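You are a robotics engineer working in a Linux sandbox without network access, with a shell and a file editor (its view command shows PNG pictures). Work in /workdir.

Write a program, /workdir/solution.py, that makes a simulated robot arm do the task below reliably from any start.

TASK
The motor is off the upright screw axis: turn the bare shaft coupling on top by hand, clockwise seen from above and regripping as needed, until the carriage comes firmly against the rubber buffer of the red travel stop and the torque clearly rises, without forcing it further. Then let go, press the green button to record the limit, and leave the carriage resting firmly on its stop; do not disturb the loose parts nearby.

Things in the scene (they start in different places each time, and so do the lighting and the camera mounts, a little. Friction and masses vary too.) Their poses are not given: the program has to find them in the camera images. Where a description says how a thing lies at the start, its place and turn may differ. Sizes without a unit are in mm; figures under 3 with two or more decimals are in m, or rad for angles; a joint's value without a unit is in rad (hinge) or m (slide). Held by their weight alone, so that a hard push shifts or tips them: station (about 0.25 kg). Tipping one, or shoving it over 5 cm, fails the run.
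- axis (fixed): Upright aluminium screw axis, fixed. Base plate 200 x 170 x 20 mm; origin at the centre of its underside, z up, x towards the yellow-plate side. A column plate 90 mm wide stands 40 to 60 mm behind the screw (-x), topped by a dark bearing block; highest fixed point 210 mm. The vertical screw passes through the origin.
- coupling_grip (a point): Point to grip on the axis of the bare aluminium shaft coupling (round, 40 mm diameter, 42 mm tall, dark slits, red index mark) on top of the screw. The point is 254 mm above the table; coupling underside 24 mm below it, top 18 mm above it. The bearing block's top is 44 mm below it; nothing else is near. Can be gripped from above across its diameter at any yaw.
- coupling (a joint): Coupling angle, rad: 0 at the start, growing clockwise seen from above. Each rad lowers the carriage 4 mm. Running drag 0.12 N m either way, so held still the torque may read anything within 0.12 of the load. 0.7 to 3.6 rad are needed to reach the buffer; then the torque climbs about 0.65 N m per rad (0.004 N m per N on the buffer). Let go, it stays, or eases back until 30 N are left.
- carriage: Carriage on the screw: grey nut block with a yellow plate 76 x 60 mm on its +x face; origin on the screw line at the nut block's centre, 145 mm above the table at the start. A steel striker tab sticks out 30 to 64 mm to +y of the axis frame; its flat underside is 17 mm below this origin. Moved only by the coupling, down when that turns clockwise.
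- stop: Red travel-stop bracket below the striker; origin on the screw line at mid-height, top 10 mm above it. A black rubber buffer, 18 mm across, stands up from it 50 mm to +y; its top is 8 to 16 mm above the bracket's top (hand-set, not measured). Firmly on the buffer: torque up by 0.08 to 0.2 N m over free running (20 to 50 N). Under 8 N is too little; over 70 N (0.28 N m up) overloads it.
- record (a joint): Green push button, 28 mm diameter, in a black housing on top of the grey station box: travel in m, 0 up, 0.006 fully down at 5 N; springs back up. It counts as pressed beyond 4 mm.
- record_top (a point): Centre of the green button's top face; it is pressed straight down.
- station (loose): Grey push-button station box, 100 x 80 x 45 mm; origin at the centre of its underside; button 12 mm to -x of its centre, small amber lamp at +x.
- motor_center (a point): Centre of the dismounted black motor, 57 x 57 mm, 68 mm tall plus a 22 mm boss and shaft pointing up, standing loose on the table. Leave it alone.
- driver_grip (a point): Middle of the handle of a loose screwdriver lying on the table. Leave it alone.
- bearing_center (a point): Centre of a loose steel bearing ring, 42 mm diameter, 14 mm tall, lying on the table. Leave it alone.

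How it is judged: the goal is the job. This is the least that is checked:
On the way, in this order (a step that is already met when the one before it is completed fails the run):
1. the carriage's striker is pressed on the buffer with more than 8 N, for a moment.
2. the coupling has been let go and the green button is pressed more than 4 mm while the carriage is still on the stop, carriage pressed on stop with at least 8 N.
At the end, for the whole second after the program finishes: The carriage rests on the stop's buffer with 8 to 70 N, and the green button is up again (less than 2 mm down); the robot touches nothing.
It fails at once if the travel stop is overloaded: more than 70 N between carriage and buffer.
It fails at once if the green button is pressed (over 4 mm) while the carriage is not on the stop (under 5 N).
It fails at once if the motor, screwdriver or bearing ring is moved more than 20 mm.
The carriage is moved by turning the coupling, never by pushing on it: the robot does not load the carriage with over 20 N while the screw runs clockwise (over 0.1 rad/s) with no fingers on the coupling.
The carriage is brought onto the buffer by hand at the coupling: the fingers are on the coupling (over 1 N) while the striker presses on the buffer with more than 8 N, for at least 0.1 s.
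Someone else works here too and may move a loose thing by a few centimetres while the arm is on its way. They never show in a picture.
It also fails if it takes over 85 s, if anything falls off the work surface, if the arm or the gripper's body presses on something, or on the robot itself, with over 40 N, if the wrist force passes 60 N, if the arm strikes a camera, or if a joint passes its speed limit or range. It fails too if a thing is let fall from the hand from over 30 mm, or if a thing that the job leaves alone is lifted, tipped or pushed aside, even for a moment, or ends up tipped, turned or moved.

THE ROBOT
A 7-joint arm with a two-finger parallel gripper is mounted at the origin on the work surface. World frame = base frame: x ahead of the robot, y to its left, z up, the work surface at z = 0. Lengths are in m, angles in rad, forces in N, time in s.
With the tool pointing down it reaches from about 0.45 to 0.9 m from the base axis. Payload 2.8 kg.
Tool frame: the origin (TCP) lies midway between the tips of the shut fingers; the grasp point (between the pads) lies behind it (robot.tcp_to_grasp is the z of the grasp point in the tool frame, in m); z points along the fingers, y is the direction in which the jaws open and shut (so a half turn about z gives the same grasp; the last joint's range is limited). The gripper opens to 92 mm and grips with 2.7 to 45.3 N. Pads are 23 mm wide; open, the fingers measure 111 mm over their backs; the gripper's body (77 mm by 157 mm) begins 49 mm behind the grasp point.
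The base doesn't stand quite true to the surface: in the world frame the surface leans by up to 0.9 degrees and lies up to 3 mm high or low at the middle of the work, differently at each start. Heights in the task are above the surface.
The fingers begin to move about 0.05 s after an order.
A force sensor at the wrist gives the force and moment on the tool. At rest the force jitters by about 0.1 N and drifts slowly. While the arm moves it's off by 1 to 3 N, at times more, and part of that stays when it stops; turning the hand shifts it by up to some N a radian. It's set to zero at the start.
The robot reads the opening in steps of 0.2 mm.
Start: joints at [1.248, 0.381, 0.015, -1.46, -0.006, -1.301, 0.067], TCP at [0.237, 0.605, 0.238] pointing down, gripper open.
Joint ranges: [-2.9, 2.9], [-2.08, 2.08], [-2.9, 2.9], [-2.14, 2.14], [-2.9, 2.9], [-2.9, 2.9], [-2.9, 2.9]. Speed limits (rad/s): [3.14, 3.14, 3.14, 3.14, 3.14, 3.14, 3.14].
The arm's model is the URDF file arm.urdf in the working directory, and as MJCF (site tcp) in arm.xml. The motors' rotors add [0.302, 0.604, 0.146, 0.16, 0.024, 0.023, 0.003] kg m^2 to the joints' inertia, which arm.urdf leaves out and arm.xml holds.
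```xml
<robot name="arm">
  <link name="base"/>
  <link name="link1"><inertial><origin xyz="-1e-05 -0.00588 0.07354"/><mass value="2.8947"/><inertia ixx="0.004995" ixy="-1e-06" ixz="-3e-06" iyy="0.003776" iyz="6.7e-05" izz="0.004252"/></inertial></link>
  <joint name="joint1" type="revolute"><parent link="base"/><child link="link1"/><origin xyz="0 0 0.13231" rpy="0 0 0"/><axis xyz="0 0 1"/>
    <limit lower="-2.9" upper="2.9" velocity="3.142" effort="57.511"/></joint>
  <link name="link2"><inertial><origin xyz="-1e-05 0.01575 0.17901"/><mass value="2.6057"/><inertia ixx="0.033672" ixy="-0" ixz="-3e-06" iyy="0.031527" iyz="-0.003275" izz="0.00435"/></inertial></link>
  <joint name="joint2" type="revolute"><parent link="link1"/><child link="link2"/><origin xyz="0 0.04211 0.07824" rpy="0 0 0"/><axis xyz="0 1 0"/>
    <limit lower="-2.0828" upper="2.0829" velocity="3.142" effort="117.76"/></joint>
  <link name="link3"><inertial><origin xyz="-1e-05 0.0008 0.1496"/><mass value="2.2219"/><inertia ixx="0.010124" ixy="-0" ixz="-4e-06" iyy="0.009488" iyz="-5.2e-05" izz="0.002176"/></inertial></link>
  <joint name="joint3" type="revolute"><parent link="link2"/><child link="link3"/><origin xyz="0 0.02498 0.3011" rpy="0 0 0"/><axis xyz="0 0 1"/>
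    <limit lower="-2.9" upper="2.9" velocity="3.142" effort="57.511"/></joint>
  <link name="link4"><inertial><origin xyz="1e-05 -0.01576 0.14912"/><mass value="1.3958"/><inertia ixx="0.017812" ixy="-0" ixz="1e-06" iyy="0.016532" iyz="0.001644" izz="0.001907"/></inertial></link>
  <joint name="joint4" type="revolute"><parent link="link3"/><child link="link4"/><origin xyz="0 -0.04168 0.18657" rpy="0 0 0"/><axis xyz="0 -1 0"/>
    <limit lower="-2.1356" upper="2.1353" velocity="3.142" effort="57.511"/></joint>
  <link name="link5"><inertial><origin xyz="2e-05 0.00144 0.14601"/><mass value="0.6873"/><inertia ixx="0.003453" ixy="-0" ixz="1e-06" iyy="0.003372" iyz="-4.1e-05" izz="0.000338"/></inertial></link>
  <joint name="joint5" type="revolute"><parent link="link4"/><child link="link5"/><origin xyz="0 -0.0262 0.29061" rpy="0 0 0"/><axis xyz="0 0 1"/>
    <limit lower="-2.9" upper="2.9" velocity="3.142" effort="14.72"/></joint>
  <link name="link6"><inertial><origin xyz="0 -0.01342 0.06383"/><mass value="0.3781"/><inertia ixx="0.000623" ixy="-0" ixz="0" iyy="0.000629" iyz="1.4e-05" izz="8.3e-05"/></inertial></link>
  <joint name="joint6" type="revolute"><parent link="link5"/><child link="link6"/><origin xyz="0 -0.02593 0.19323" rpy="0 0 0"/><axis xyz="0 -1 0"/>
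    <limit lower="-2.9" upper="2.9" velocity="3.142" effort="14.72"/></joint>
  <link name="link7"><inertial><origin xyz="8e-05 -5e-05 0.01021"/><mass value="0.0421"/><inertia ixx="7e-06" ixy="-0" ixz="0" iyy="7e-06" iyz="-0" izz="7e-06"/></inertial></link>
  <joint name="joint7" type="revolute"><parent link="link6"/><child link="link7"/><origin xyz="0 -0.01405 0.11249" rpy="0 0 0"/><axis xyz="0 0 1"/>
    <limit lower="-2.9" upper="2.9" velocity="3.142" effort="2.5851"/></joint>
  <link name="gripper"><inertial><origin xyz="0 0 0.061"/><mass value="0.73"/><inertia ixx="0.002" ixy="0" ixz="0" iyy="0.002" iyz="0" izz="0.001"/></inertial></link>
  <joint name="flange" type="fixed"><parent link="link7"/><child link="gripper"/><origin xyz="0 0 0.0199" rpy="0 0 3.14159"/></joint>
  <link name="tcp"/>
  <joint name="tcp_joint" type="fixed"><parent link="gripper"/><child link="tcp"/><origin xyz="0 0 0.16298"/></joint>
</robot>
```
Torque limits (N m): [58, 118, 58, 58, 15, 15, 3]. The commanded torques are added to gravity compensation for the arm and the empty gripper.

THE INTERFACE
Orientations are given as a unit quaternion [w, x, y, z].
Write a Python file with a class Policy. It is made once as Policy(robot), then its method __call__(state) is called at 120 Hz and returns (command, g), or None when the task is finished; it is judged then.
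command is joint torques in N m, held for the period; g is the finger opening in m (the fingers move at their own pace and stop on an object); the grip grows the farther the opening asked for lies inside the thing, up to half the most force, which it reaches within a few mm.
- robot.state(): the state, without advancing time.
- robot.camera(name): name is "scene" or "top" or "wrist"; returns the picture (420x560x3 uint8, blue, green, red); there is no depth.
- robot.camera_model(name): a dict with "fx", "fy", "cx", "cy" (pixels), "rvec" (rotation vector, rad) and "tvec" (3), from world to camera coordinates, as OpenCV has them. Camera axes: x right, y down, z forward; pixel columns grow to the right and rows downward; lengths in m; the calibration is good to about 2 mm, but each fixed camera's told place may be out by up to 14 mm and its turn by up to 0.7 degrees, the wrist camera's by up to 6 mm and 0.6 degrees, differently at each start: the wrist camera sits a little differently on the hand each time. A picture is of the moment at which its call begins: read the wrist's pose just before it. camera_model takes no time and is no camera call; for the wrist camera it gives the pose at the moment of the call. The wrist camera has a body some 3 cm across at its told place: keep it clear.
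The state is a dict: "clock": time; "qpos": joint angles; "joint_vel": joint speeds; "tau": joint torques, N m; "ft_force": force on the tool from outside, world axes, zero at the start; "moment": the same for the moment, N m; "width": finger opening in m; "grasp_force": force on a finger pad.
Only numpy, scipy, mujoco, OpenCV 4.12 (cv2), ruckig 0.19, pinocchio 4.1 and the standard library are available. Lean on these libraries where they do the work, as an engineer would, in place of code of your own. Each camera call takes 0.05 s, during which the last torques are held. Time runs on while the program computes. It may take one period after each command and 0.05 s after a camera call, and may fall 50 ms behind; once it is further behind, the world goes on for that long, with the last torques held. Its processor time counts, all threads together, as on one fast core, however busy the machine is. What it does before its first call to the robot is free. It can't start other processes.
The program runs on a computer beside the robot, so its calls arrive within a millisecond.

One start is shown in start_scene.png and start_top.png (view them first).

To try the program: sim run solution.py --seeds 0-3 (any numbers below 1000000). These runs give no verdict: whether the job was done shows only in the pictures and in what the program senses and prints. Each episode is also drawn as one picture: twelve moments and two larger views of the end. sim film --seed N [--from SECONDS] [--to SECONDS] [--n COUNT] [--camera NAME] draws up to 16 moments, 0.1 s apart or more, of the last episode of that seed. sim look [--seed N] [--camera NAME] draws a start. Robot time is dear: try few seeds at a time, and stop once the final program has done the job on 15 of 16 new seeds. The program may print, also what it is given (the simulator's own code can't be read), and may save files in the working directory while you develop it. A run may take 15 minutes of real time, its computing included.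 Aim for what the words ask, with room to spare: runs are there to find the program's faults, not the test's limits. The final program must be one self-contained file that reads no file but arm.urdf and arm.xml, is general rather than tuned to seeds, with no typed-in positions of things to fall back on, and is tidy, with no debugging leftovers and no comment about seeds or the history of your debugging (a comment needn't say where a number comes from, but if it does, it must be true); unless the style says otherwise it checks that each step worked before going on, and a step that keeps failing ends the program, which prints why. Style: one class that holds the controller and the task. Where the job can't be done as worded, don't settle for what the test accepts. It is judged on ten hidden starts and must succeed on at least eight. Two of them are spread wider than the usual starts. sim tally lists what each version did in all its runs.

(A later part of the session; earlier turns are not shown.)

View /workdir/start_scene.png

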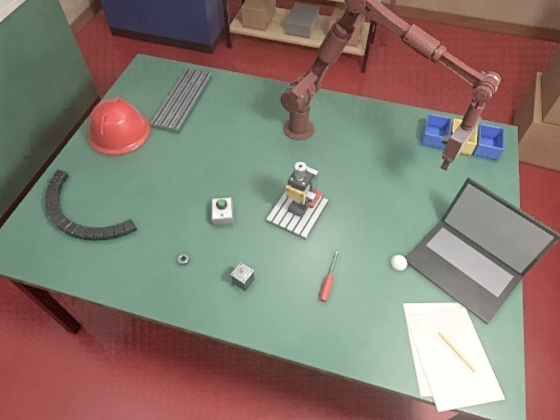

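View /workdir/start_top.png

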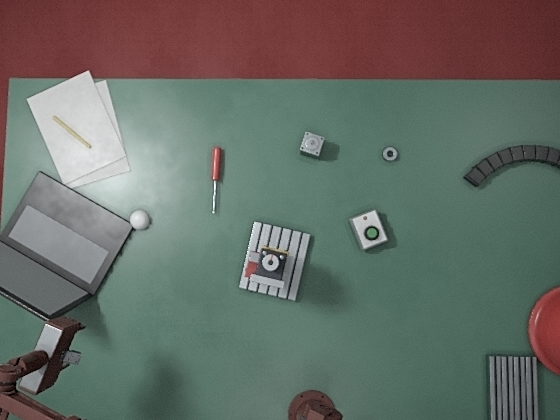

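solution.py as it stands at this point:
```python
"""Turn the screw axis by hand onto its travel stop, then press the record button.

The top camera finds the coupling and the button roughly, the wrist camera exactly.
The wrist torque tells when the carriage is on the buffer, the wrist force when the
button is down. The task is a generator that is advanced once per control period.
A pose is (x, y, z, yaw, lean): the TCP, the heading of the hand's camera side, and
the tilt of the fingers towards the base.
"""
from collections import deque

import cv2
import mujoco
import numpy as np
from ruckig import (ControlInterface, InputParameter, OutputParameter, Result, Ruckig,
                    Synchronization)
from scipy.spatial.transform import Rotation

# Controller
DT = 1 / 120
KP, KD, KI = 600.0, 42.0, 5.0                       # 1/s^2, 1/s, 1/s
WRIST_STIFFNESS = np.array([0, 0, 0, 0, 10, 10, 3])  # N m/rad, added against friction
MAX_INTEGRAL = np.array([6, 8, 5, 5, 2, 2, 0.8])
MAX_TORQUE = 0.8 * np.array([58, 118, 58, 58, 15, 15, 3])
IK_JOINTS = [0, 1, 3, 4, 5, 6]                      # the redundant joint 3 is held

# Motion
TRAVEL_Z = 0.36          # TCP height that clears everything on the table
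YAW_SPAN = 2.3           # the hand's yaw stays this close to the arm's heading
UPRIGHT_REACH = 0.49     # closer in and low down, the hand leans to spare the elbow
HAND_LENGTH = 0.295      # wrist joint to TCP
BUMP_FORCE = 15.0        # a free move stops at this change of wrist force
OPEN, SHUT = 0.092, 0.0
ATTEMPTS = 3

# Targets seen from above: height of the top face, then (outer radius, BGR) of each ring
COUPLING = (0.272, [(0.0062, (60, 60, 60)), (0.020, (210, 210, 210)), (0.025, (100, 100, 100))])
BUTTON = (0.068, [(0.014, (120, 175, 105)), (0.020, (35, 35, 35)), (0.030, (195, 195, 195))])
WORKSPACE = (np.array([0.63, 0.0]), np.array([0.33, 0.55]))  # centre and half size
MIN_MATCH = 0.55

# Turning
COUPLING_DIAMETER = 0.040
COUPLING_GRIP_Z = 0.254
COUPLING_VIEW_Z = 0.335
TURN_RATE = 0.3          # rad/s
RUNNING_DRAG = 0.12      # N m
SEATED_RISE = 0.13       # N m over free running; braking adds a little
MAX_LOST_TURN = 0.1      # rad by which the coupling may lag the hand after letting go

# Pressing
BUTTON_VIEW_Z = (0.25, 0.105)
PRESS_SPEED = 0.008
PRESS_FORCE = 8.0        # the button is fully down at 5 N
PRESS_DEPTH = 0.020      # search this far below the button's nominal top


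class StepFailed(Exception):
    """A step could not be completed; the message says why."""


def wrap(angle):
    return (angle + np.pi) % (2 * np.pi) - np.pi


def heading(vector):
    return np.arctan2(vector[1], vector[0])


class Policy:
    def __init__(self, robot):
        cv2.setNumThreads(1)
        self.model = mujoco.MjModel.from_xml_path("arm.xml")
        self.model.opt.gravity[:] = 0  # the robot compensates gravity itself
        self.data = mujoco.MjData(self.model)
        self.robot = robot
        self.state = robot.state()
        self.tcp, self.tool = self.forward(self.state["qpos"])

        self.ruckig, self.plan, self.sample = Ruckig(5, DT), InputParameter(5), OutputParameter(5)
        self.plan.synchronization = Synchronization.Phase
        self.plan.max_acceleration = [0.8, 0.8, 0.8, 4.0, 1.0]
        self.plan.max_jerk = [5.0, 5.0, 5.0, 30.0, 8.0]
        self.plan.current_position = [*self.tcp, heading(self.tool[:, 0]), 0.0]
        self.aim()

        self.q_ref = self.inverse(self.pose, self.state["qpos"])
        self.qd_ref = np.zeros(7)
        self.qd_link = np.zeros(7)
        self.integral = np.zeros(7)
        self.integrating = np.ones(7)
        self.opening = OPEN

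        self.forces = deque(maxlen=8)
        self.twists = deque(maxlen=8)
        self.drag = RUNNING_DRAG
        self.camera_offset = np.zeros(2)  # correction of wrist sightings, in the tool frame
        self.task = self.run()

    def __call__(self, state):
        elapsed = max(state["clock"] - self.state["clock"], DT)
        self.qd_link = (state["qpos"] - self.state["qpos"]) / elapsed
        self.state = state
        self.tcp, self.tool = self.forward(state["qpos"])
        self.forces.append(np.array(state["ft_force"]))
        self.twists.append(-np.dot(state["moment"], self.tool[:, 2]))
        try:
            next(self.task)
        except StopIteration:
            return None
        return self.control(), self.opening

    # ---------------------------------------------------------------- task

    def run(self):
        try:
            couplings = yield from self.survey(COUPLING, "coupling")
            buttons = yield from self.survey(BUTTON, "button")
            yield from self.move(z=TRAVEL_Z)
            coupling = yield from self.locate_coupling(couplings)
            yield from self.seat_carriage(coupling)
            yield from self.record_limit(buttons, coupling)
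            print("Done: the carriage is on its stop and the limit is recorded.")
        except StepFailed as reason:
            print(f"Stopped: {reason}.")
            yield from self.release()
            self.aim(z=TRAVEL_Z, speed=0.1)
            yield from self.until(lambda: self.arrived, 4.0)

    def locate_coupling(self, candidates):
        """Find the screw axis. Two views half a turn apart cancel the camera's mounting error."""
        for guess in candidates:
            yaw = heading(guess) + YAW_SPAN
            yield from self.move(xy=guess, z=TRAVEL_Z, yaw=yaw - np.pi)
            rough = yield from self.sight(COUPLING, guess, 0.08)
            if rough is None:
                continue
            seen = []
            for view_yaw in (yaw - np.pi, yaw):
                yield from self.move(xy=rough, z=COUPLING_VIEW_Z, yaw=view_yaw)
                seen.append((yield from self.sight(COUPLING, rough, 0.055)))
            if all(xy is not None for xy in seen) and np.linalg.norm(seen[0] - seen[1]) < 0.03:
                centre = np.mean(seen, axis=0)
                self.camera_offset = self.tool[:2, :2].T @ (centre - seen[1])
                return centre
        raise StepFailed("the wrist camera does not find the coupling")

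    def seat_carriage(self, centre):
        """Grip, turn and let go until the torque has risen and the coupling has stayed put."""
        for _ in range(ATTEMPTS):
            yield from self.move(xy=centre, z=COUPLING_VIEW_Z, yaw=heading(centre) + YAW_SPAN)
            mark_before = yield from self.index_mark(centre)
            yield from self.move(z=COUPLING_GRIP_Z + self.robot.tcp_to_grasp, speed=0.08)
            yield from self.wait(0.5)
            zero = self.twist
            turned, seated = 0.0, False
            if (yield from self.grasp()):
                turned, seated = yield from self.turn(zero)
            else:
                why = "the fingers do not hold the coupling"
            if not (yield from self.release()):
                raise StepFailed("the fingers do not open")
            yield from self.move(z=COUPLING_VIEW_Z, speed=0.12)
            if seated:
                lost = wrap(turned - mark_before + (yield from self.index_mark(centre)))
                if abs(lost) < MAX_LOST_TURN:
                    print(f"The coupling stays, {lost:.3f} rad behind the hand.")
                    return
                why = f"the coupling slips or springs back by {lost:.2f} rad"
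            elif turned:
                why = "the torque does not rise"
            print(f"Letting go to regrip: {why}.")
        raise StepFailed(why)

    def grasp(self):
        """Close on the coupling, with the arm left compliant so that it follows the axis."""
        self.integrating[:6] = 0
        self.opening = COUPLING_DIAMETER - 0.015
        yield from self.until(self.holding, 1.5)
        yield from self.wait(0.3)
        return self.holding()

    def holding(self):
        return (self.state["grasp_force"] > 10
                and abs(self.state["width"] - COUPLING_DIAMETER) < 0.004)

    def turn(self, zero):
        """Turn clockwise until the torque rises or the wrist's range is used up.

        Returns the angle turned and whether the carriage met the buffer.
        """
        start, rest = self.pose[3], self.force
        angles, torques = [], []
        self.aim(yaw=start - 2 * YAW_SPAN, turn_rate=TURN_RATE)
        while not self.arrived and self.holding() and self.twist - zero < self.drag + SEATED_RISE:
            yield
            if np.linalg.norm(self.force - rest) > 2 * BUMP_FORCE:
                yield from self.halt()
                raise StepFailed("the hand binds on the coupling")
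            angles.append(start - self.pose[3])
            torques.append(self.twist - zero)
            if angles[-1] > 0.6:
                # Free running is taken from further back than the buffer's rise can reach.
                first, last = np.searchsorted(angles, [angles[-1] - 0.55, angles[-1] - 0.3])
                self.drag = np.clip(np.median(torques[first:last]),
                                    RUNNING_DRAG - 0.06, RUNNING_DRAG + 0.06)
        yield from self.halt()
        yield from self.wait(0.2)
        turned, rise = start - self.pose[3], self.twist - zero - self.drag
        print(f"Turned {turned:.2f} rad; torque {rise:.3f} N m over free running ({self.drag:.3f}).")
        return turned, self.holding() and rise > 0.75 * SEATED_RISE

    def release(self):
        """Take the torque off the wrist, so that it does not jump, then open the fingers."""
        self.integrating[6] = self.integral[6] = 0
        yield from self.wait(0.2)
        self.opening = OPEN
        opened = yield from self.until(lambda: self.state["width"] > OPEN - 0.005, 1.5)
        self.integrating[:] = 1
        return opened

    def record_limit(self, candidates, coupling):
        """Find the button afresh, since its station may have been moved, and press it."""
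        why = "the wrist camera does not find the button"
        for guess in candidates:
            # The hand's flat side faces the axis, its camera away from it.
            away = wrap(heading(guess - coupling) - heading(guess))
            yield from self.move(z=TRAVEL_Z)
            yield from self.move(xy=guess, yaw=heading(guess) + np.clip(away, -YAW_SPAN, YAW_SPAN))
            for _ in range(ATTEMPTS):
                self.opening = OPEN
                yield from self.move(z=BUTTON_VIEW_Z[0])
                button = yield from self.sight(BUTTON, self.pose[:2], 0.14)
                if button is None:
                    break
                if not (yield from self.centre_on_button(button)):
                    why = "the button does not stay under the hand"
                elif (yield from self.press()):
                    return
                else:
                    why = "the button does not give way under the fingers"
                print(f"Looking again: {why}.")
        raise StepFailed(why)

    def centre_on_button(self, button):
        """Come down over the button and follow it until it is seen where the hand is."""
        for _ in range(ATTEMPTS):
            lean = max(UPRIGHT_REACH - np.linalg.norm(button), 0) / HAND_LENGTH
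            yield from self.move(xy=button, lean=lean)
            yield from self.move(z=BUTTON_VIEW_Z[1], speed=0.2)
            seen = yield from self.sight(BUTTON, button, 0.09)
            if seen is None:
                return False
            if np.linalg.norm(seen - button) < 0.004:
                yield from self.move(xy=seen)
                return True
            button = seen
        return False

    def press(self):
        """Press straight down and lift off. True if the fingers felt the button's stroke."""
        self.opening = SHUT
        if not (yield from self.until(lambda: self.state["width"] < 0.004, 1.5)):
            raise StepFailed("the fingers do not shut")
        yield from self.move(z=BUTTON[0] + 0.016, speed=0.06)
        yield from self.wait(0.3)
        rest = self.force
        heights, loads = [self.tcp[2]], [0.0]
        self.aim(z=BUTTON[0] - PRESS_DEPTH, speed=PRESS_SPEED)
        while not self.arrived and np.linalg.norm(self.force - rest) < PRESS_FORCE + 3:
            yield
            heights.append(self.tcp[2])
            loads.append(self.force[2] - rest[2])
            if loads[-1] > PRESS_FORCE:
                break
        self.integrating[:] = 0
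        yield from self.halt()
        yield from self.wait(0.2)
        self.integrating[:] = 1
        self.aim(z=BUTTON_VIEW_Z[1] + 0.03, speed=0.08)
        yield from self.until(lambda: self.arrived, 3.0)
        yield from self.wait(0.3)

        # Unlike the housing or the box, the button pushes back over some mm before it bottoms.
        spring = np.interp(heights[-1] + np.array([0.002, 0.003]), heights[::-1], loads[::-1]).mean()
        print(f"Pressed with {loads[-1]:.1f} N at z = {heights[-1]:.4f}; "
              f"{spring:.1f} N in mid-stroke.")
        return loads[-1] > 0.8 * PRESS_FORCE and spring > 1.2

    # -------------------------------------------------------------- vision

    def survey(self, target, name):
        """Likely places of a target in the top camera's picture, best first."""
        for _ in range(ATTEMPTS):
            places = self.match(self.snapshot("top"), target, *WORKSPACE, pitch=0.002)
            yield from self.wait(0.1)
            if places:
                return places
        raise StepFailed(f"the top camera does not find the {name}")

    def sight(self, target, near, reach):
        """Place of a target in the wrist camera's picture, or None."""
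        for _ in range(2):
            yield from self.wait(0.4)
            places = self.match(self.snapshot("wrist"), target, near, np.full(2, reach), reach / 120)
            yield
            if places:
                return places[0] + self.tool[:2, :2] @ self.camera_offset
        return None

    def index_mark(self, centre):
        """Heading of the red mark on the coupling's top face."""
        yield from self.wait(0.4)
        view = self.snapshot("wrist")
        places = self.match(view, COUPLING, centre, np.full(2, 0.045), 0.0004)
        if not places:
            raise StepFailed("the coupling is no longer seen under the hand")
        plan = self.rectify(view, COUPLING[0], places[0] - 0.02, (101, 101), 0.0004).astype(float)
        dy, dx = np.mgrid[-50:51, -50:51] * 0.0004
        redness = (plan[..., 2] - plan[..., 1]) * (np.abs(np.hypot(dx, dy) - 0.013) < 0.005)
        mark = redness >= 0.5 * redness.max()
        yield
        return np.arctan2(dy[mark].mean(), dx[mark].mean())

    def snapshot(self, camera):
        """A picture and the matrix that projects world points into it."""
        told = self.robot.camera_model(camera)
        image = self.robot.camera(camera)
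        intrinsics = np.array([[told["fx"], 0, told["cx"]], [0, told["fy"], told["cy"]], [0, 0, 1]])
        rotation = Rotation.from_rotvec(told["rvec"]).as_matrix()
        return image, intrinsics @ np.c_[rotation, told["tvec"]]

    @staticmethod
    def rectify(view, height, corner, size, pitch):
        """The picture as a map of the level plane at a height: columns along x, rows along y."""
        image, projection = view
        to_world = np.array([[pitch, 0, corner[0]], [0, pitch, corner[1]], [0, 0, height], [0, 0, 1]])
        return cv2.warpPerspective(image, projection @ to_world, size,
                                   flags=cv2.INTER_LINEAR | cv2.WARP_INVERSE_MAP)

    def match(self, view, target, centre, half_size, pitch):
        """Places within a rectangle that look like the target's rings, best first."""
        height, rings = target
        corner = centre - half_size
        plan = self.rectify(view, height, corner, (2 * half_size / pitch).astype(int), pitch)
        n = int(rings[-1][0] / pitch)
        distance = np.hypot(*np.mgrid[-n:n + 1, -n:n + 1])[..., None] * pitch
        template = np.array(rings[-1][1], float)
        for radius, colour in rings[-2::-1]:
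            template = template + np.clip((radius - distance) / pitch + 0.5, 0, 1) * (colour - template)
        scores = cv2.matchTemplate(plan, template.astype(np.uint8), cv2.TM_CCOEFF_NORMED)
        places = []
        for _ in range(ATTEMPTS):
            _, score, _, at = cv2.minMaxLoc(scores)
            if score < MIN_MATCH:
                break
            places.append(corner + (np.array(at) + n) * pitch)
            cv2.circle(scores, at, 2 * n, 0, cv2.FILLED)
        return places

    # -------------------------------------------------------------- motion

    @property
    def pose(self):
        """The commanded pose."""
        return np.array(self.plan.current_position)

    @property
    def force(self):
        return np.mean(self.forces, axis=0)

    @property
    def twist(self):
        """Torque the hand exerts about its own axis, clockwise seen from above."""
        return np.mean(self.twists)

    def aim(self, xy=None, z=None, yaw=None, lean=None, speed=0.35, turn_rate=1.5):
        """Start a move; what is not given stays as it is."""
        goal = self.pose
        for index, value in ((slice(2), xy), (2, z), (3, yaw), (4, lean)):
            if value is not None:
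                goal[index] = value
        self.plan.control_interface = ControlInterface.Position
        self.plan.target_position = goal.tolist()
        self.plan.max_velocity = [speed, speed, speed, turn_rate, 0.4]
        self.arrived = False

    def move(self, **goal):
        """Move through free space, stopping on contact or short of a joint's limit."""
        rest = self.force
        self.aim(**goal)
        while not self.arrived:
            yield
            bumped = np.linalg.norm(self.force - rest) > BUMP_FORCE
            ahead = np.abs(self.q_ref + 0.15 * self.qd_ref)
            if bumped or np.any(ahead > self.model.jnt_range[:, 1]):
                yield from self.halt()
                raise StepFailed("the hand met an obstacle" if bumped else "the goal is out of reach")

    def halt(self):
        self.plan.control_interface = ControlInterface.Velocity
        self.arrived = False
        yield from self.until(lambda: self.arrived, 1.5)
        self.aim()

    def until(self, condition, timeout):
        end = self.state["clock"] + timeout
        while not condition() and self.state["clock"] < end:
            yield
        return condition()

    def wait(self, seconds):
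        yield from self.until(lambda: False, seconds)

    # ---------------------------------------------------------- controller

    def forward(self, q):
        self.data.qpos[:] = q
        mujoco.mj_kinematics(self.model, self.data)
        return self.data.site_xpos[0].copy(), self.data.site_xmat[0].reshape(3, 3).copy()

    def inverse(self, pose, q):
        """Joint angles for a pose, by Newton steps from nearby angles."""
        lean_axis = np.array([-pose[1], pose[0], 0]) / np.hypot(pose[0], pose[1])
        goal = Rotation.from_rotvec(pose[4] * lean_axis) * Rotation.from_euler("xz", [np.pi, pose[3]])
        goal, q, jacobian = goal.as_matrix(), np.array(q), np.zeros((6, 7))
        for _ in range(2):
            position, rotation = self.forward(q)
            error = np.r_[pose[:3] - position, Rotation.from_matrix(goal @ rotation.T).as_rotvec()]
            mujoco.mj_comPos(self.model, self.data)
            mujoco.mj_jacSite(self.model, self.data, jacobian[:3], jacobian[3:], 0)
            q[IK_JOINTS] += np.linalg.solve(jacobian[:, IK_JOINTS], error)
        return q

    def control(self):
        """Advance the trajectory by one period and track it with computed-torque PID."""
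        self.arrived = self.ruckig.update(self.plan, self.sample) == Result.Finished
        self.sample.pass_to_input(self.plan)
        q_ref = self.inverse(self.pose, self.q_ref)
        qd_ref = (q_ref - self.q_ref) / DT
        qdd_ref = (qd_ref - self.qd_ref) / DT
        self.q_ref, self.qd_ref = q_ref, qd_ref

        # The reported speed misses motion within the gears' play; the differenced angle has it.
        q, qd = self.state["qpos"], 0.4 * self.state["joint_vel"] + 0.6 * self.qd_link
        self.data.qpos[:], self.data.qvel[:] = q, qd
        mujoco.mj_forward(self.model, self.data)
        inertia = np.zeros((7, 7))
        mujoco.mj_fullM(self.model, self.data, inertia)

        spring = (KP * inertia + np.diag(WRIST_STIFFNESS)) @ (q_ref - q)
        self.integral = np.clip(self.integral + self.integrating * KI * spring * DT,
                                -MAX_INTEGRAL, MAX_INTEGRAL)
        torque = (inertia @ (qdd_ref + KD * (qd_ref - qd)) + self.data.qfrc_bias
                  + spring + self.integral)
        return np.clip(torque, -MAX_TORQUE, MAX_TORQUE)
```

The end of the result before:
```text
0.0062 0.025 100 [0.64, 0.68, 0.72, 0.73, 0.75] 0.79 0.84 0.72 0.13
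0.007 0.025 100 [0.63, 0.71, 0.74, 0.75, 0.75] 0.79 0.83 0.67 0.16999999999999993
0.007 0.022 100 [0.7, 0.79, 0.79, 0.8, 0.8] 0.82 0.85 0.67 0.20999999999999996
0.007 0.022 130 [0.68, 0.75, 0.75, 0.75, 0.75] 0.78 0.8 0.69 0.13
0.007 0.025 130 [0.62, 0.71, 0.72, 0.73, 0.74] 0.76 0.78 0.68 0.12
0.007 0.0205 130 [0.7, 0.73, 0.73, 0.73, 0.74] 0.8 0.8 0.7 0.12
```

```bash
cd /workdir; python3 - <<'E'
s=open('solution.py').read()
def rep(a,b):
    global s
    assert s.count(a)==1,a
    s=s.replace(a,b)
rep("(0.0062, (60, 60, 60)), (0.020, (210, 210, 210)), (0.025,","(0.007, (60, 60, 60)), (0.020, (210, 210, 210)), (0.022,")
rep("MIN_MATCH = 0.55","MIN_MATCH = 0.5")
rep("""SEATED_RISE = 0.13       # N m over free running; braking adds a little
MAX_LOST_TURN = 0.1      # rad by which the coupling may lag the hand after letting go
""","""BUFFER_RATE = 0.65       # N m per rad on the buffer
STOP_RISE = 0.12         # N m over free running at which the hand brakes
FIRM_RISE = 0.08         # the least rise that counts as firmly on the buffer
""")
rep("        self.drag = RUNNING_DRAG\n","")
a=s.index("            turned, seated = 0.0, False"); b=s.index("    def grasp(self)")
s=s[:a]+'''            held = yield from self.grasp()
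            if held:
                turned, rise = yield from self.turn(zero)
            if not (yield from self.release()):
                raise StepFailed("the fingers do not open")
            yield from self.move(z=COUPLING_VIEW_Z, speed=0.12)
            if not held:
                why = "the fingers do not hold the coupling"
            elif rise < FIRM_RISE:
                why = "the torque does not rise"
            else:
                lost = wrap(turned - mark_before + (yield from self.index_mark(centre)))
                if rise - BUFFER_RATE * lost >= FIRM_RISE:
                    print(f"The coupling stays, {lost:.3f} rad behind the hand.")
                    return
                why = f"the coupling slips or springs back by {lost:.2f} rad"
            print(f"Not seated yet: {why}.")
        raise StepFailed(why)

'''+s[b:]
rep("Returns the angle turned and whether the carriage met the buffer.","Returns the angle turned and the rise of the torque over free running.")
rep("start, rest = self.pose[3], self.force\n","start, rest, drag = self.pose[3], self.force, RUNNING_DRAG\n")
rep("self.drag + SEATED_RISE:","drag + STOP_RISE:")
rep("""                # Free running is taken from further back than the buffer's rise can reach.
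""","""                # The sensor's zero shifts as the hand turns, so free running is followed,
                # from further back than the buffer's rise can reach.
""")
rep("""                self.drag = np.clip(np.median(torques[first:last]),
                                    RUNNING_DRAG - 0.06, RUNNING_DRAG + 0.06)
""","""                drag = np.clip(np.median(torques[first:last]), RUNNING_DRAG - 0.1, RUNNING_DRAG + 0.1)
""")
rep("zero - self.drag\n","zero - drag\n"); rep("{self.drag:.3f}","{drag:.3f}")
rep("return turned, self.holding() and rise > 0.75 * SEATED_RISE","return turned, rise")
open('solution.py','w').write(s)
E
cat > dev/faults.py <<'E'

UPRIGHT_REACH=0.57
_B2=Policy
class Policy(_B2):
    n=0; k=0
    def locate_coupling(self,c): return (yield from super().locate_coupling([c[1],c[0]]))
    def turn(self,zero):
        global YAW_SPAN
        self.k+=1
        if self.k==1: YAW_SPAN=0.8
        r=yield from super().turn(zero)
        YAW_SPAN=2.3
        return r
    def press(self):
        self.n+=1
        if self.n==1: yield from self.move(xy=self.pose[:2]+self.tool[:2,0]*0.024)
        return (yield from super().press())
E
cat solution.py dev/wrap.py dev/faults.py > dev/faulty.py; sim run dev/faulty.py --seeds 1
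```

```text
seed 1: ran (54.54 s)
  peaks (forces smoothed over 0.04 s; joint_speed as a share of its limit): {'wrist_N': 9.63, 'joint_speed': 0.51}
  printed:
    Turned 1.60 rad; torque -0.006 N m over free running (0.121).
    Not seated yet: the torque does not rise.
    Turned 0.61 rad; torque 0.144 N m over free running (0.120).
    The coupling stays, 0.014 rad behind the hand.
    Pressed with 8.0 N at z = 0.0584; 0.2 N in mid-stroke.
    Looking again: the button does not give way under the fingers.
    Pressed with 8.1 N at z = 0.0626; 3.4 N in mid-stroke.
    Done: the carriage is on its stop and the limit is recorded.
    dev/log_462132.pkl [0.9, 0.6][ 596 -162] [0.88, 0.45][500 176] [0.33]None [0.33]None [0.76, 0.32][ 608 -178] [0.85, 0.1][ 608 -178] [0.91, 0.14][ 606 -189] [0.91, 0.0][ 606 -189] [0.91, 0.0][ 606 -189] [0.84, 0.0][ 603 -188] [0.82, 0.34][509 154] [0.75, 0.3][511 156] [0.79, 0.35][510 154] [0.75, 0.3][510 156] [0.0047 0.0034]
seed 1 drawn, picture: /workdir/pics/film_6_1.png
1 run
```

```bash
cd /workdir; python3 - <<'E'
import pickle,numpy as np
L,p=pickle.load(open('dev/log_462132.pkl','rb')); print(L[(L[:,17]>7)][::20,0])
E
sim film --seed 1 --from 50.5 --to 52.5 --n 4 --camera wrist
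```

View /workdir/pics/film_6_1.png

```text
[41.65   41.8167 41.9833 51.4417 51.6083 51.775 ]
picture: /workdir/pics/part_0_1.png
```

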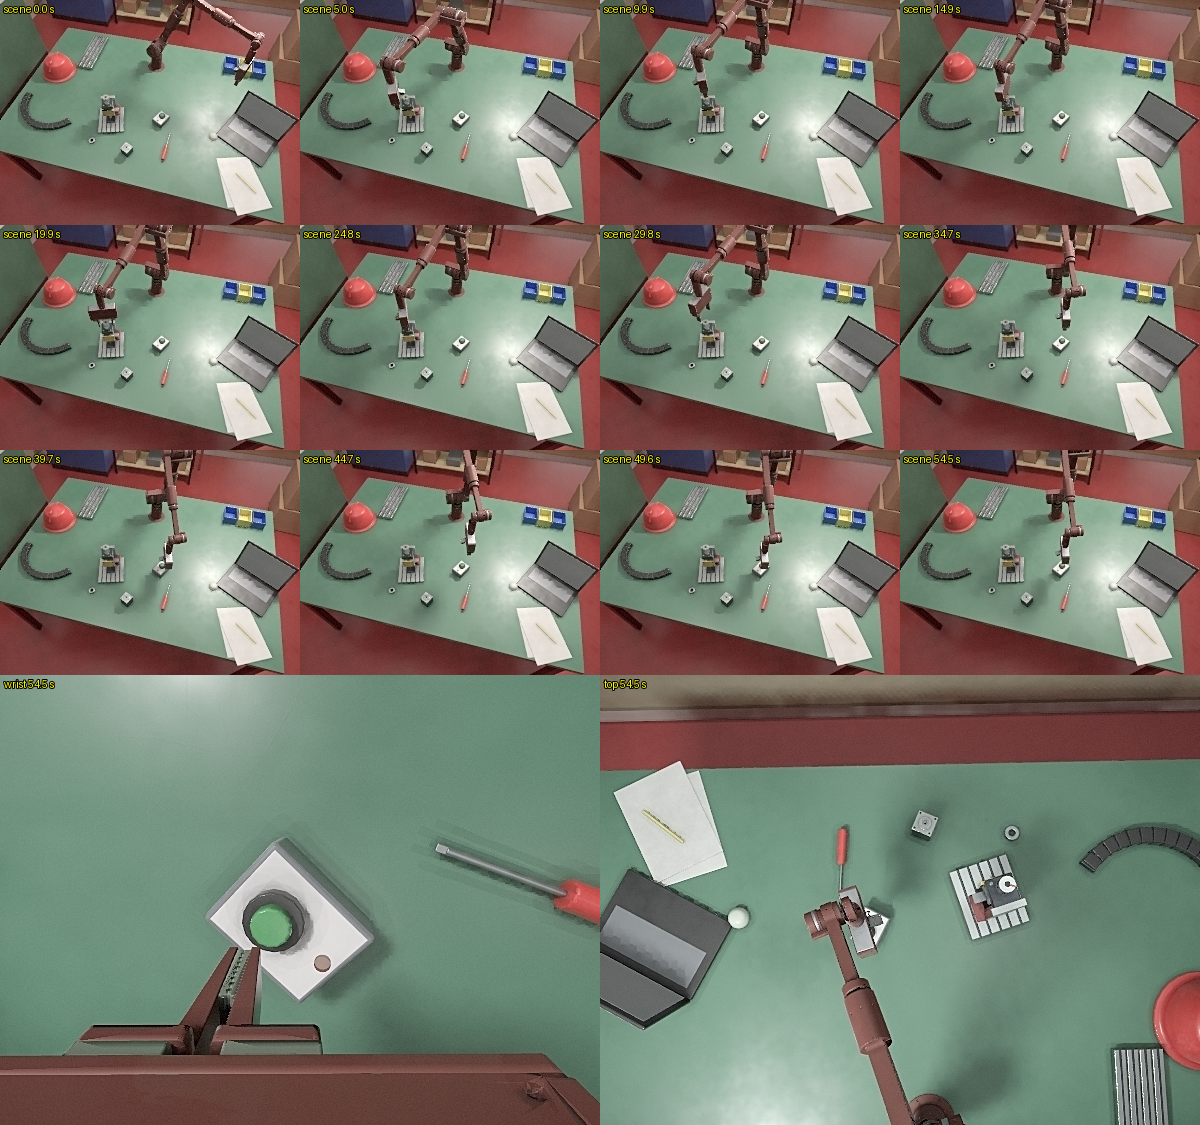

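View /workdir/pics/part_0_1.png

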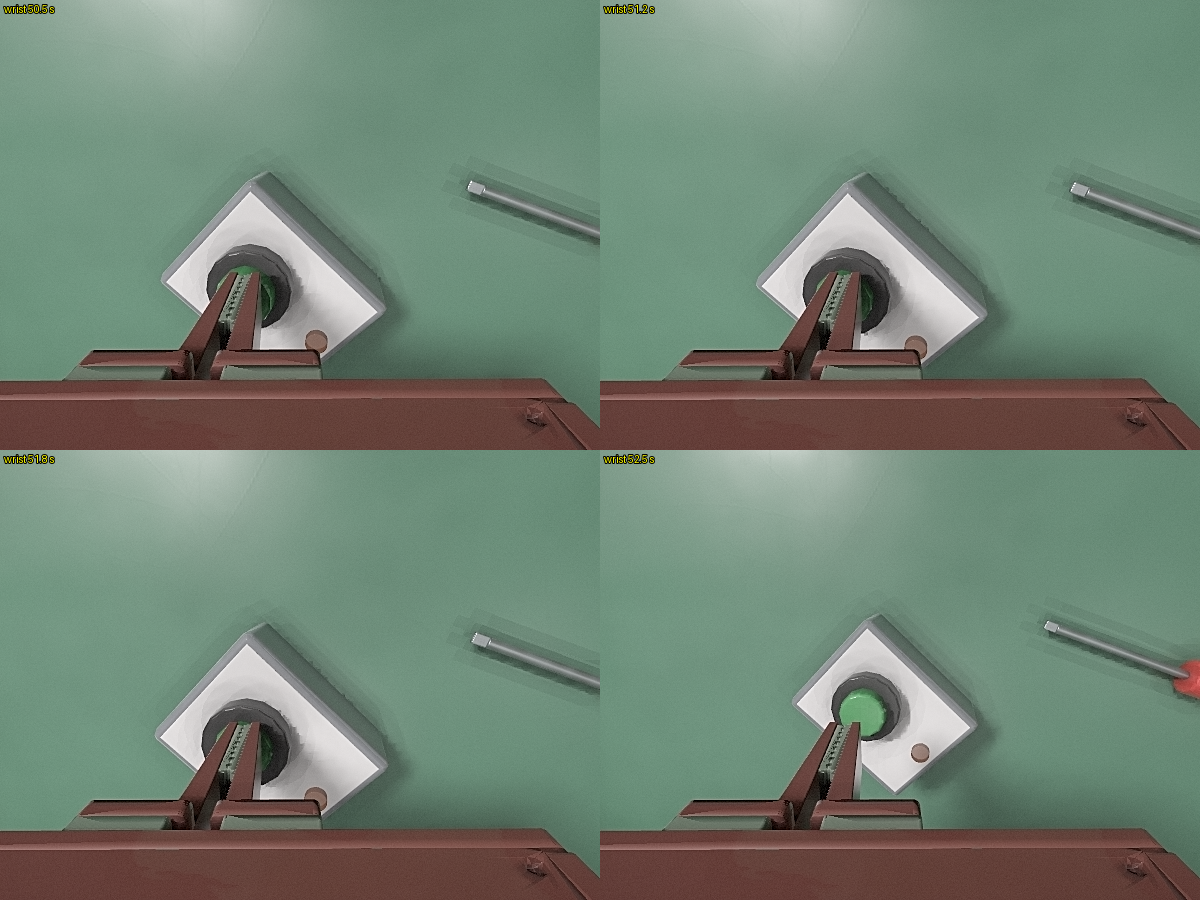

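```bash
cd /workdir; sed -i 's/^BUTTON = (0.068,/BUTTON = (0.070,/' solution.py; sim run solution.py --seeds 100-103
```

```text
seed 100: ran (33.22 s, 0.16 s of it while the program computed)
  peaks (forces smoothed over 0.04 s; joint_speed as a share of its limit): {'wrist_N': 9.49, 'joint_speed': 0.51}
  printed:
    Turned 1.63 rad; torque 0.147 N m over free running (0.102).
    The coupling stays, 0.040 rad behind the hand.
    Pressed with 8.0 N at z = 0.0617; 3.3 N in mid-stroke.
    Done: the carriage is on its stop and the limit is recorded.
seed 101: ran (35.19 s, 0.05 s of it while the program computed)
  peaks (forces smoothed over 0.04 s; joint_speed as a share of its limit): {'wrist_N': 9.27, 'joint_speed': 0.51}
  printed:
    Turned 1.94 rad; torque 0.141 N m over free running (0.064).
    The coupling stays, -0.022 rad behind the hand.
    Pressed with 8.1 N at z = 0.0594; 3.5 N in mid-stroke.
    Done: the carriage is on its stop and the limit is recorded.
seed 102: ran (39.4 s, 0.07 s of it while the program computed)
  peaks (forces smoothed over 0.04 s; joint_speed as a share of its limit): {'wrist_N': 9.46, 'joint_speed': 0.51}
  printed:
    Turned 3.34 rad; torque 0.148 N m over free running (0.108).
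    The coupling stays, -0.016 rad behind the hand.
    Pressed with 8.1 N at z = 0.0567; 3.5 N in mid-stroke.
    Done: the carriage is on its stop and the limit is recorded.
seed 103: ran (38.53 s, 0.24 s of it while the program computed)
  peaks (forces smoothed over 0.04 s; joint_speed as a share of its limit): {'wrist_N': 9.25, 'joint_speed': 0.51}
  printed:
    Turned 2.44 rad; torque 0.143 N m over free running (0.076).
    The coupling stays, -0.006 rad behind the hand.
    Pressed with 8.1 N at z = 0.0588; 3.2 N in mid-stroke.
    Done: the carriage is on its stop and the limit is recorded.
seed 100 drawn, picture: /workdir/pics/film_10_100.png
seed 101 drawn, picture: /workdir/pics/film_10_101.png
seed 102 drawn, picture: /workdir/pics/film_10_102.png
seed 103 drawn, picture: /workdir/pics/film_10_103.png
4 run
```

```bash
cd /workdir; sed -i 's/^BUTTON = (0.070,/BUTTON = (0.068,/; s/^PRESS_DEPTH = 0.020/PRESS_DEPTH = 0.022/' solution.py; sim run solution.py --seeds 200-207 | grep -v drawn
```

```text
seed 200: ran (35.61 s, 0.09 s of it while the program computed)
  peaks (forces smoothed over 0.04 s; joint_speed as a share of its limit): {'wrist_N': 9.48, 'joint_speed': 0.51}
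  printed:
    Turned 2.73 rad; torque 0.149 N m over free running (0.101).
    The coupling stays, 0.036 rad behind the hand.
    Pressed with 8.0 N at z = 0.0637; 3.4 N in mid-stroke.
    Done: the carriage is on its stop and the limit is recorded.
seed 201: ran (35.8 s, 0.09 s of it while the program computed)
  peaks (forces smoothed over 0.04 s; joint_speed as a share of its limit): {'wrist_N': 9.63, 'joint_speed': 0.51}
  printed:
    Turned 2.00 rad; torque 0.144 N m over free running (0.103).
    The coupling stays, 0.025 rad behind the hand.
    Pressed with 8.2 N at z = 0.0575; 3.3 N in mid-stroke.
    Done: the carriage is on its stop and the limit is recorded.
seed 202: ran (35.21 s, 0.05 s of it while the program computed)
  peaks (forces smoothed over 0.04 s; joint_speed as a share of its limit): {'wrist_N': 10.04, 'joint_speed': 0.52}
  printed:
    Turned 2.42 rad; torque 0.149 N m over free running (0.097).
    The coupling stays, 0.008 rad behind the hand.
    Pressed with 8.3 N at z = 0.0596; 3.1 N in mid-stroke.
    Done: the carriage is on its stop and the limit is recorded.
seed 203: ran (35.07 s, 0.17 s of it while the program computed)
  peaks (forces smoothed over 0.04 s; joint_speed as a share of its limit): {'wrist_N': 9.42, 'joint_speed': 0.51}
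  printed:
    Turned 2.70 rad; torque 0.144 N m over free running (0.091).
    The coupling stays, -0.018 rad behind the hand.
    Pressed with 8.1 N at z = 0.0652; 3.5 N in mid-stroke.
    Done: the carriage is on its stop and the limit is recorded.
seed 204: ran (34.27 s)
  peaks (forces smoothed over 0.04 s; joint_speed as a share of its limit): {'wrist_N': 9.62, 'joint_speed': 0.51}
  printed:
    Turned 2.30 rad; torque 0.150 N m over free running (0.113).
    The coupling stays, 0.025 rad behind the hand.
    Pressed with 8.0 N at z = 0.0617; 3.3 N in mid-stroke.
    Done: the carriage is on its stop and the limit is recorded.
seed 205: ran (31.88 s)
  peaks (forces smoothed over 0.04 s; joint_speed as a share of its limit): {'wrist_N': 9.69, 'joint_speed': 0.51}
  printed:
    Turned 1.21 rad; torque 0.148 N m over free running (0.106).
    The coupling stays, 0.036 rad behind the hand.
    Pressed with 8.2 N at z = 0.0603; 3.3 N in mid-stroke.
    Done: the carriage is on its stop and the limit is recorded.
seed 206: ran (32.54 s)
  peaks (forces smoothed over 0.04 s; joint_speed as a share of its limit): {'wrist_N': 9.87, 'joint_speed': 0.51}
  printed:
    Turned 1.51 rad; torque 0.144 N m over free running (0.107).
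    The coupling stays, -0.013 rad behind the hand.
    Pressed with 8.0 N at z = 0.0594; 3.2 N in mid-stroke.
    Done: the carriage is on its stop and the limit is recorded.
seed 207: ran (33.77 s, 0.09 s of it while the program computed)
  peaks (forces smoothed over 0.04 s; joint_speed as a share of its limit): {'wrist_N': 9.37, 'joint_speed': 0.51}
  printed:
    Turned 2.00 rad; torque 0.149 N m over free running (0.113).
    The coupling stays, -0.000 rad behind the hand.
    Pressed with 8.1 N at z = 0.0670; 3.3 N in mid-stroke.
    Done: the carriage is on its stop and the limit is recorded.
8 run
```

```bash
cd /workdir; sim run solution.py --seeds 208-215 | grep -v drawn; sim tally; python3 - <<'E'
import cv2,glob,numpy as np
fs=[sorted(glob.glob(f'pics/film_*_{s}.png'))[-1] for s in range(200,216)]
t=[]
for f in fs:
    im=cv2.imread(f); a=im[:225,:300]; b=im[450:675,900:]
    t.append(np.hstack([a[60:200,40:220],b[60:200,40:220]]))
t=[cv2.resize(x,None,fx=1.3,fy=1.3,interpolation=cv2.INTER_CUBIC) for x in t]
cv2.imwrite('m.png',np.vstack([np.hstack(t[i:i+4]) for i in range(0,16,4)]))
t=[cv2.resize(cv2.imread(f)[675:],None,fx=.5,fy=.5,interpolation=cv2.INTER_AREA) for f in fs]+[np.zeros((225,600,3),np.uint8)]*2
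cv2.imwrite('m2.png',np.vstack([np.hstack(t[i:i+3]) for i in range(0,18,3)]))
E
```

View /workdir/m.png

View /workdir/m2.png

```text
seed 208: ran (34.88 s, 0.06 s of it while the program computed)
  peaks (forces smoothed over 0.04 s; joint_speed as a share of its limit): {'wrist_N': 9.78, 'joint_speed': 0.51}
  printed:
    Turned 2.44 rad; torque 0.150 N m over free running (0.102).
    The coupling stays, 0.051 rad behind the hand.
    Pressed with 8.2 N at z = 0.0604; 3.2 N in mid-stroke.
    Done: the carriage is on its stop and the limit is recorded.
seed 209: ran (33.38 s, 0.19 s of it while the program computed)
  peaks (forces smoothed over 0.04 s; joint_speed as a share of its limit): {'wrist_N': 9.68, 'joint_speed': 0.51}
  printed:
    Turned 1.80 rad; torque 0.140 N m over free running (0.087).
    The coupling stays, 0.032 rad behind the hand.
    Pressed with 8.1 N at z = 0.0633; 3.4 N in mid-stroke.
    Done: the carriage is on its stop and the limit is recorded.
seed 210: ran (37.9 s, 0.17 s of it while the program computed)
  peaks (forces smoothed over 0.04 s; joint_speed as a share of its limit): {'wrist_N': 9.49, 'joint_speed': 0.51}
  printed:
    Turned 2.69 rad; torque 0.156 N m over free running (0.129).
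    The coupling stays, 0.045 rad behind the hand.
    Pressed with 8.1 N at z = 0.0593; 3.4 N in mid-stroke.
    Done: the carriage is on its stop and the limit is recorded.
seed 211: ran (33.82 s, 0.08 s of it while the program computed)
  peaks (forces smoothed over 0.04 s; joint_speed as a share of its limit): {'wrist_N': 9.73, 'joint_speed': 0.51}
  printed:
    Turned 1.91 rad; torque 0.148 N m over free running (0.099).
    The coupling stays, 0.023 rad behind the hand.
    Pressed with 8.0 N at z = 0.0589; 3.2 N in mid-stroke.
    Done: the carriage is on its stop and the limit is recorded.
seed 212: ran (32.71 s, 0.05 s of it while the program computed)
  peaks (forces smoothed over 0.04 s; joint_speed as a share of its limit): {'wrist_N': 9.42, 'joint_speed': 0.51}
  printed:
    Turned 1.53 rad; torque 0.149 N m over free running (0.123).
    The coupling stays, 0.019 rad behind the hand.
    Pressed with 8.1 N at z = 0.0643; 3.4 N in mid-stroke.
    Done: the carriage is on its stop and the limit is recorded.
seed 213: ran (33.42 s, 0.06 s of it while the program computed)
  peaks (forces smoothed over 0.04 s; joint_speed as a share of its limit): {'wrist_N': 10.13, 'joint_speed': 0.51}
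  printed:
    Turned 1.74 rad; torque 0.147 N m over free running (0.090).
    The coupling stays, 0.025 rad behind the hand.
    Pressed with 8.3 N at z = 0.0622; 3.5 N in mid-stroke.
    Done: the carriage is on its stop and the limit is recorded.
seed 214: ran (32.17 s, 0.07 s of it while the program computed)
  peaks (forces smoothed over 0.04 s; joint_speed as a share of its limit): {'wrist_N': 9.9, 'joint_speed': 0.51}
  printed:
    Turned 1.63 rad; torque 0.139 N m over free running (0.111).
    The coupling stays, -0.029 rad behind the hand.
    Pressed with 8.1 N at z = 0.0613; 3.2 N in mid-stroke.
    Done: the carriage is on its stop and the limit is recorded.
seed 215: ran (36.23 s, 0.07 s of it while the program computed)
  peaks (forces smoothed over 0.04 s; joint_speed as a share of its limit): {'wrist_N': 9.78, 'joint_speed': 0.51}
  printed:
    Turned 2.84 rad; torque 0.149 N m over free running (0.134).
    The coupling stays, 0.009 rad behind the hand.
    Pressed with 8.1 N at z = 0.0643; 3.2 N in mid-stroke.
    Done: the carriage is on its stop and the limit is recorded.
8 run
version 1, dev/probe.py: 1 runs, on seeds 1; peak wrist force 0 N, highest fall 0 mm, largest shift of a thing to be left alone 0 mm
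version 2, dev/logged.py: 1 runs, on seeds 1; peak wrist force 16 N, highest fall 0 mm, largest shift of a thing to be left alone 0 mm
version 3, dev/logged.py: 3 runs, on seeds 4-6; peak wrist force 9 N, highest fall 0 mm, largest shift of a thing to be left alone 0 mm
version 4, dev/faulty.py: 1 runs, on seeds 1; peak wrist force 10 N, highest fall 0 mm, largest shift of a thing to be left alone 0 mm
version 5, solution.py: 4 runs, on seeds 100-103; peak wrist force 10 N, highest fall 0 mm, largest shift of a thing to be left alone 0 mm
version 6, solution.py as it stands: 16 runs, on seeds 200-215; peak wrist force 10 N, highest fall 0 mm, largest shift of a thing to be left alone 0 mm
```

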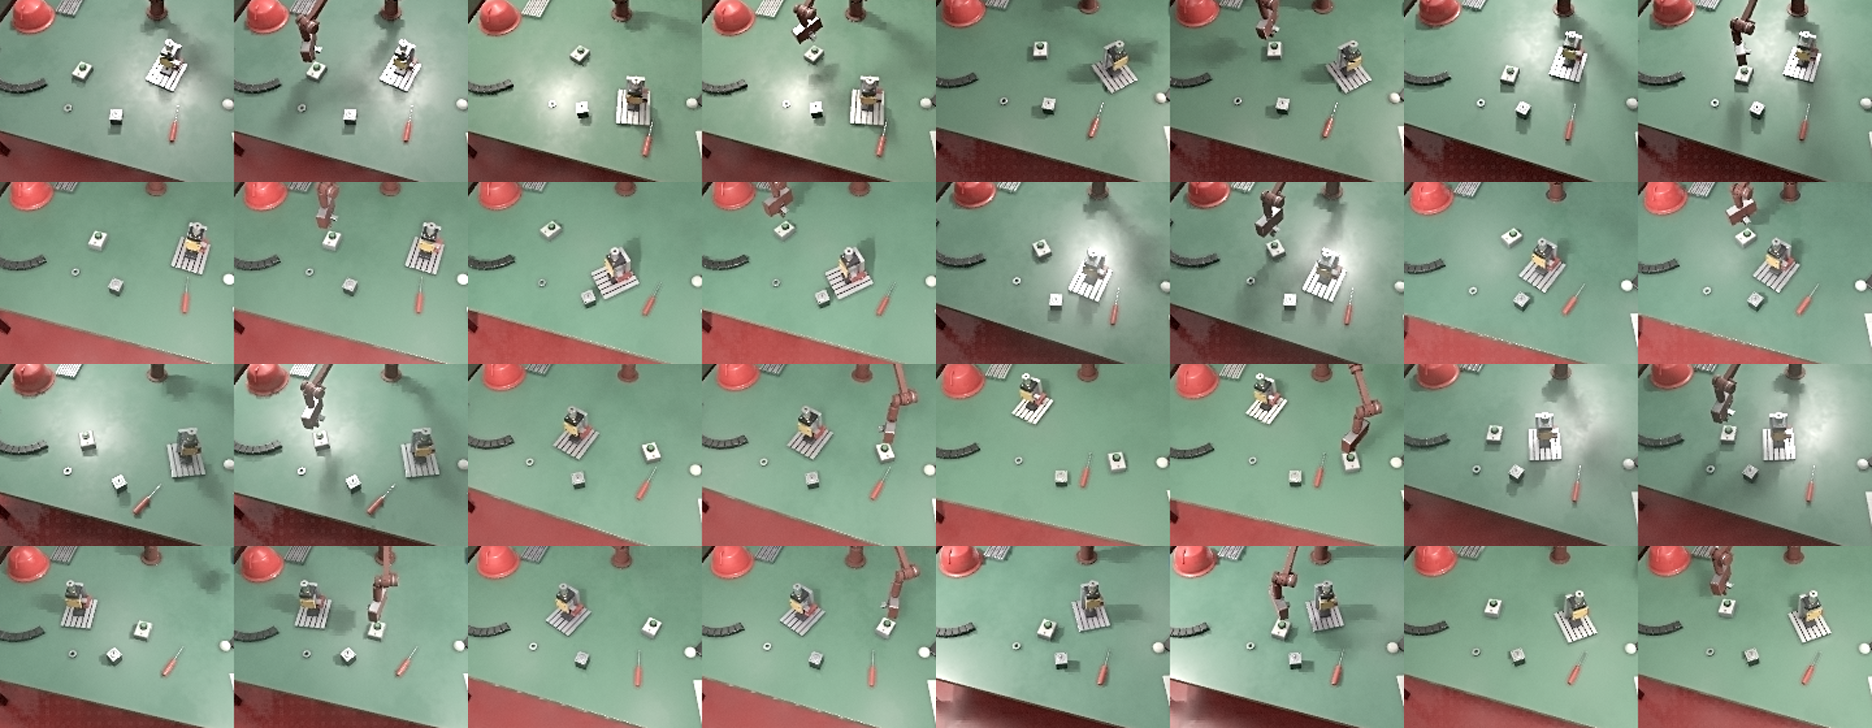

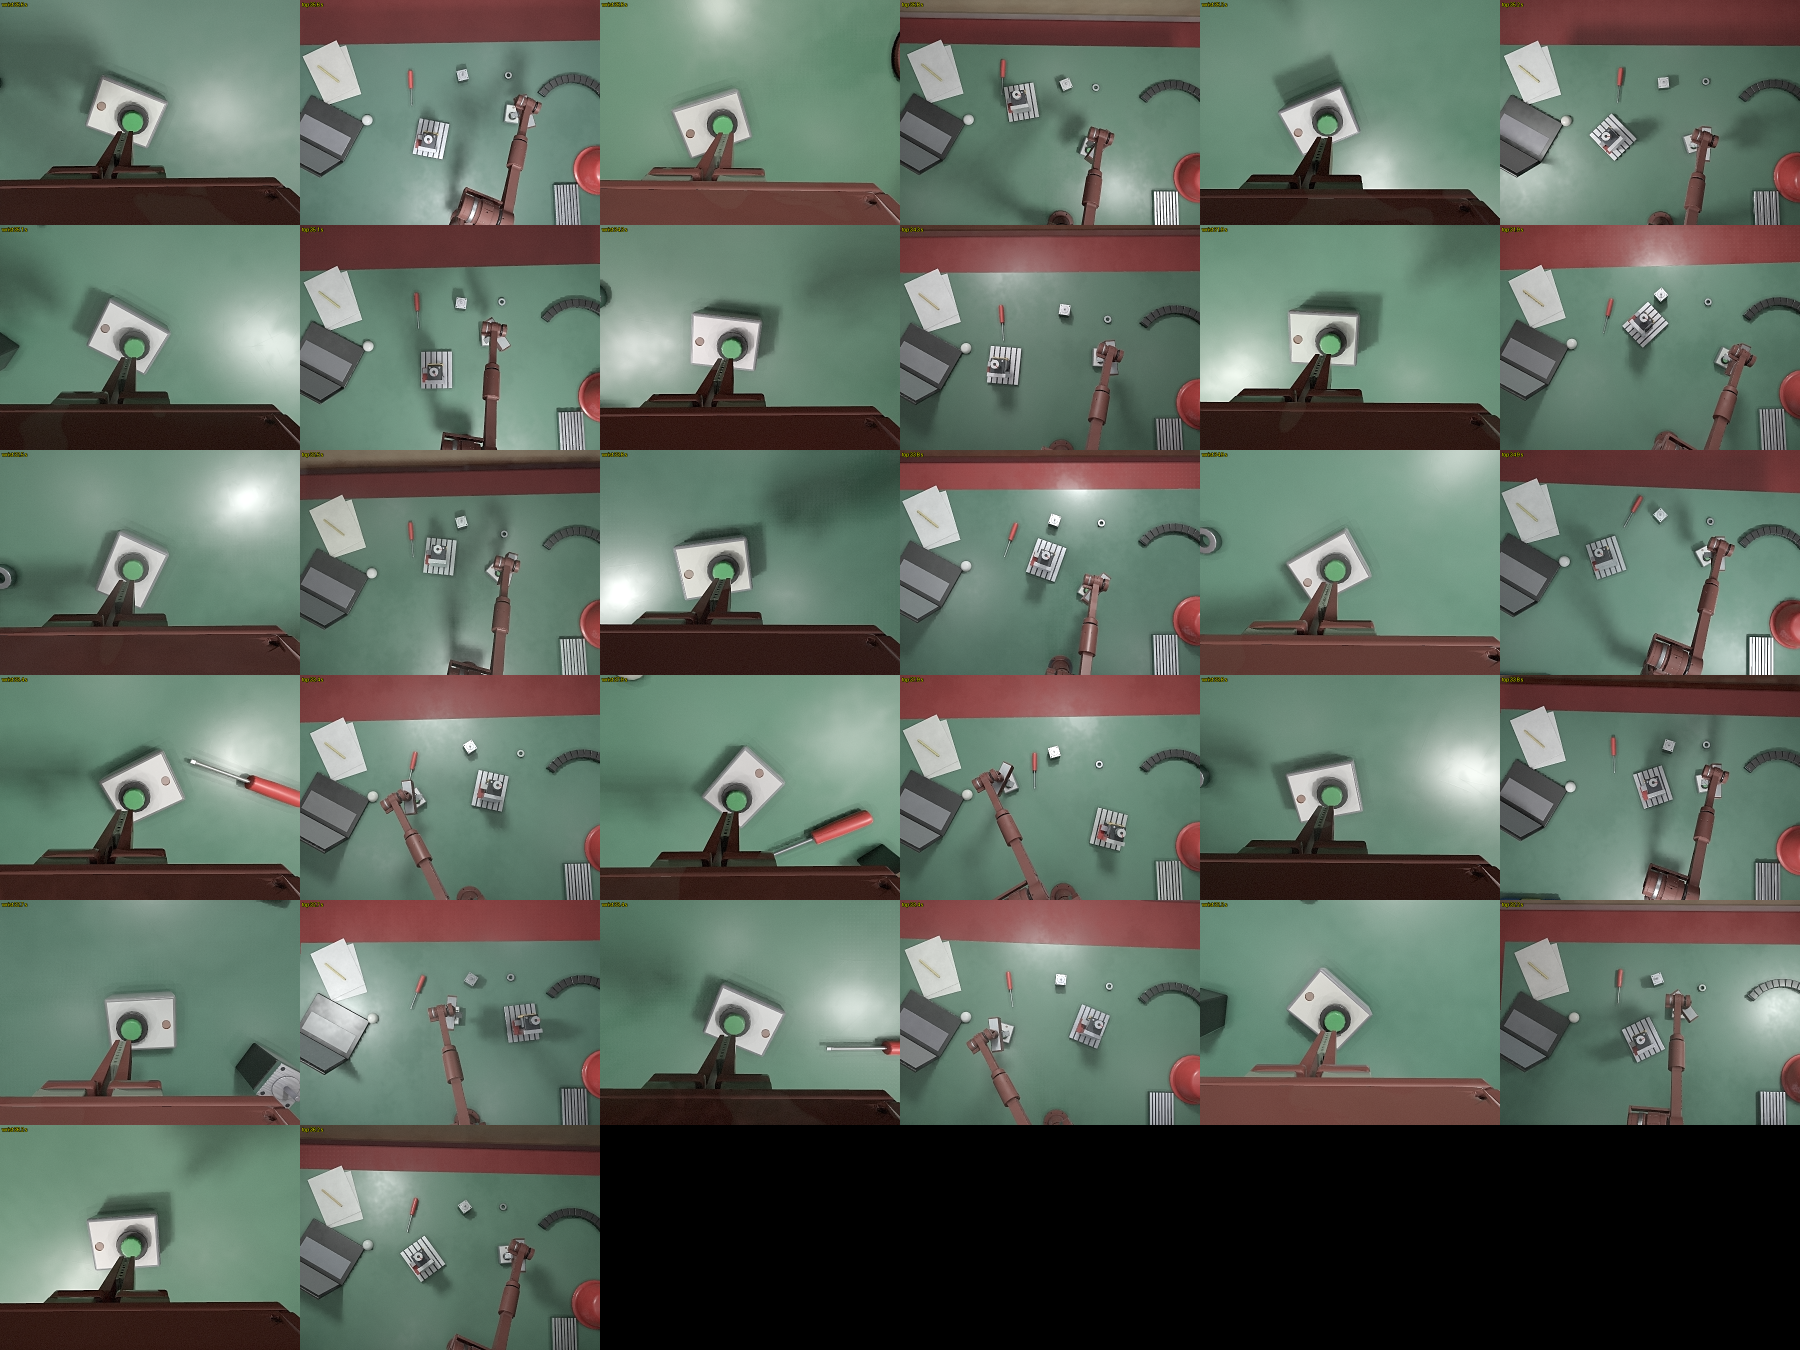

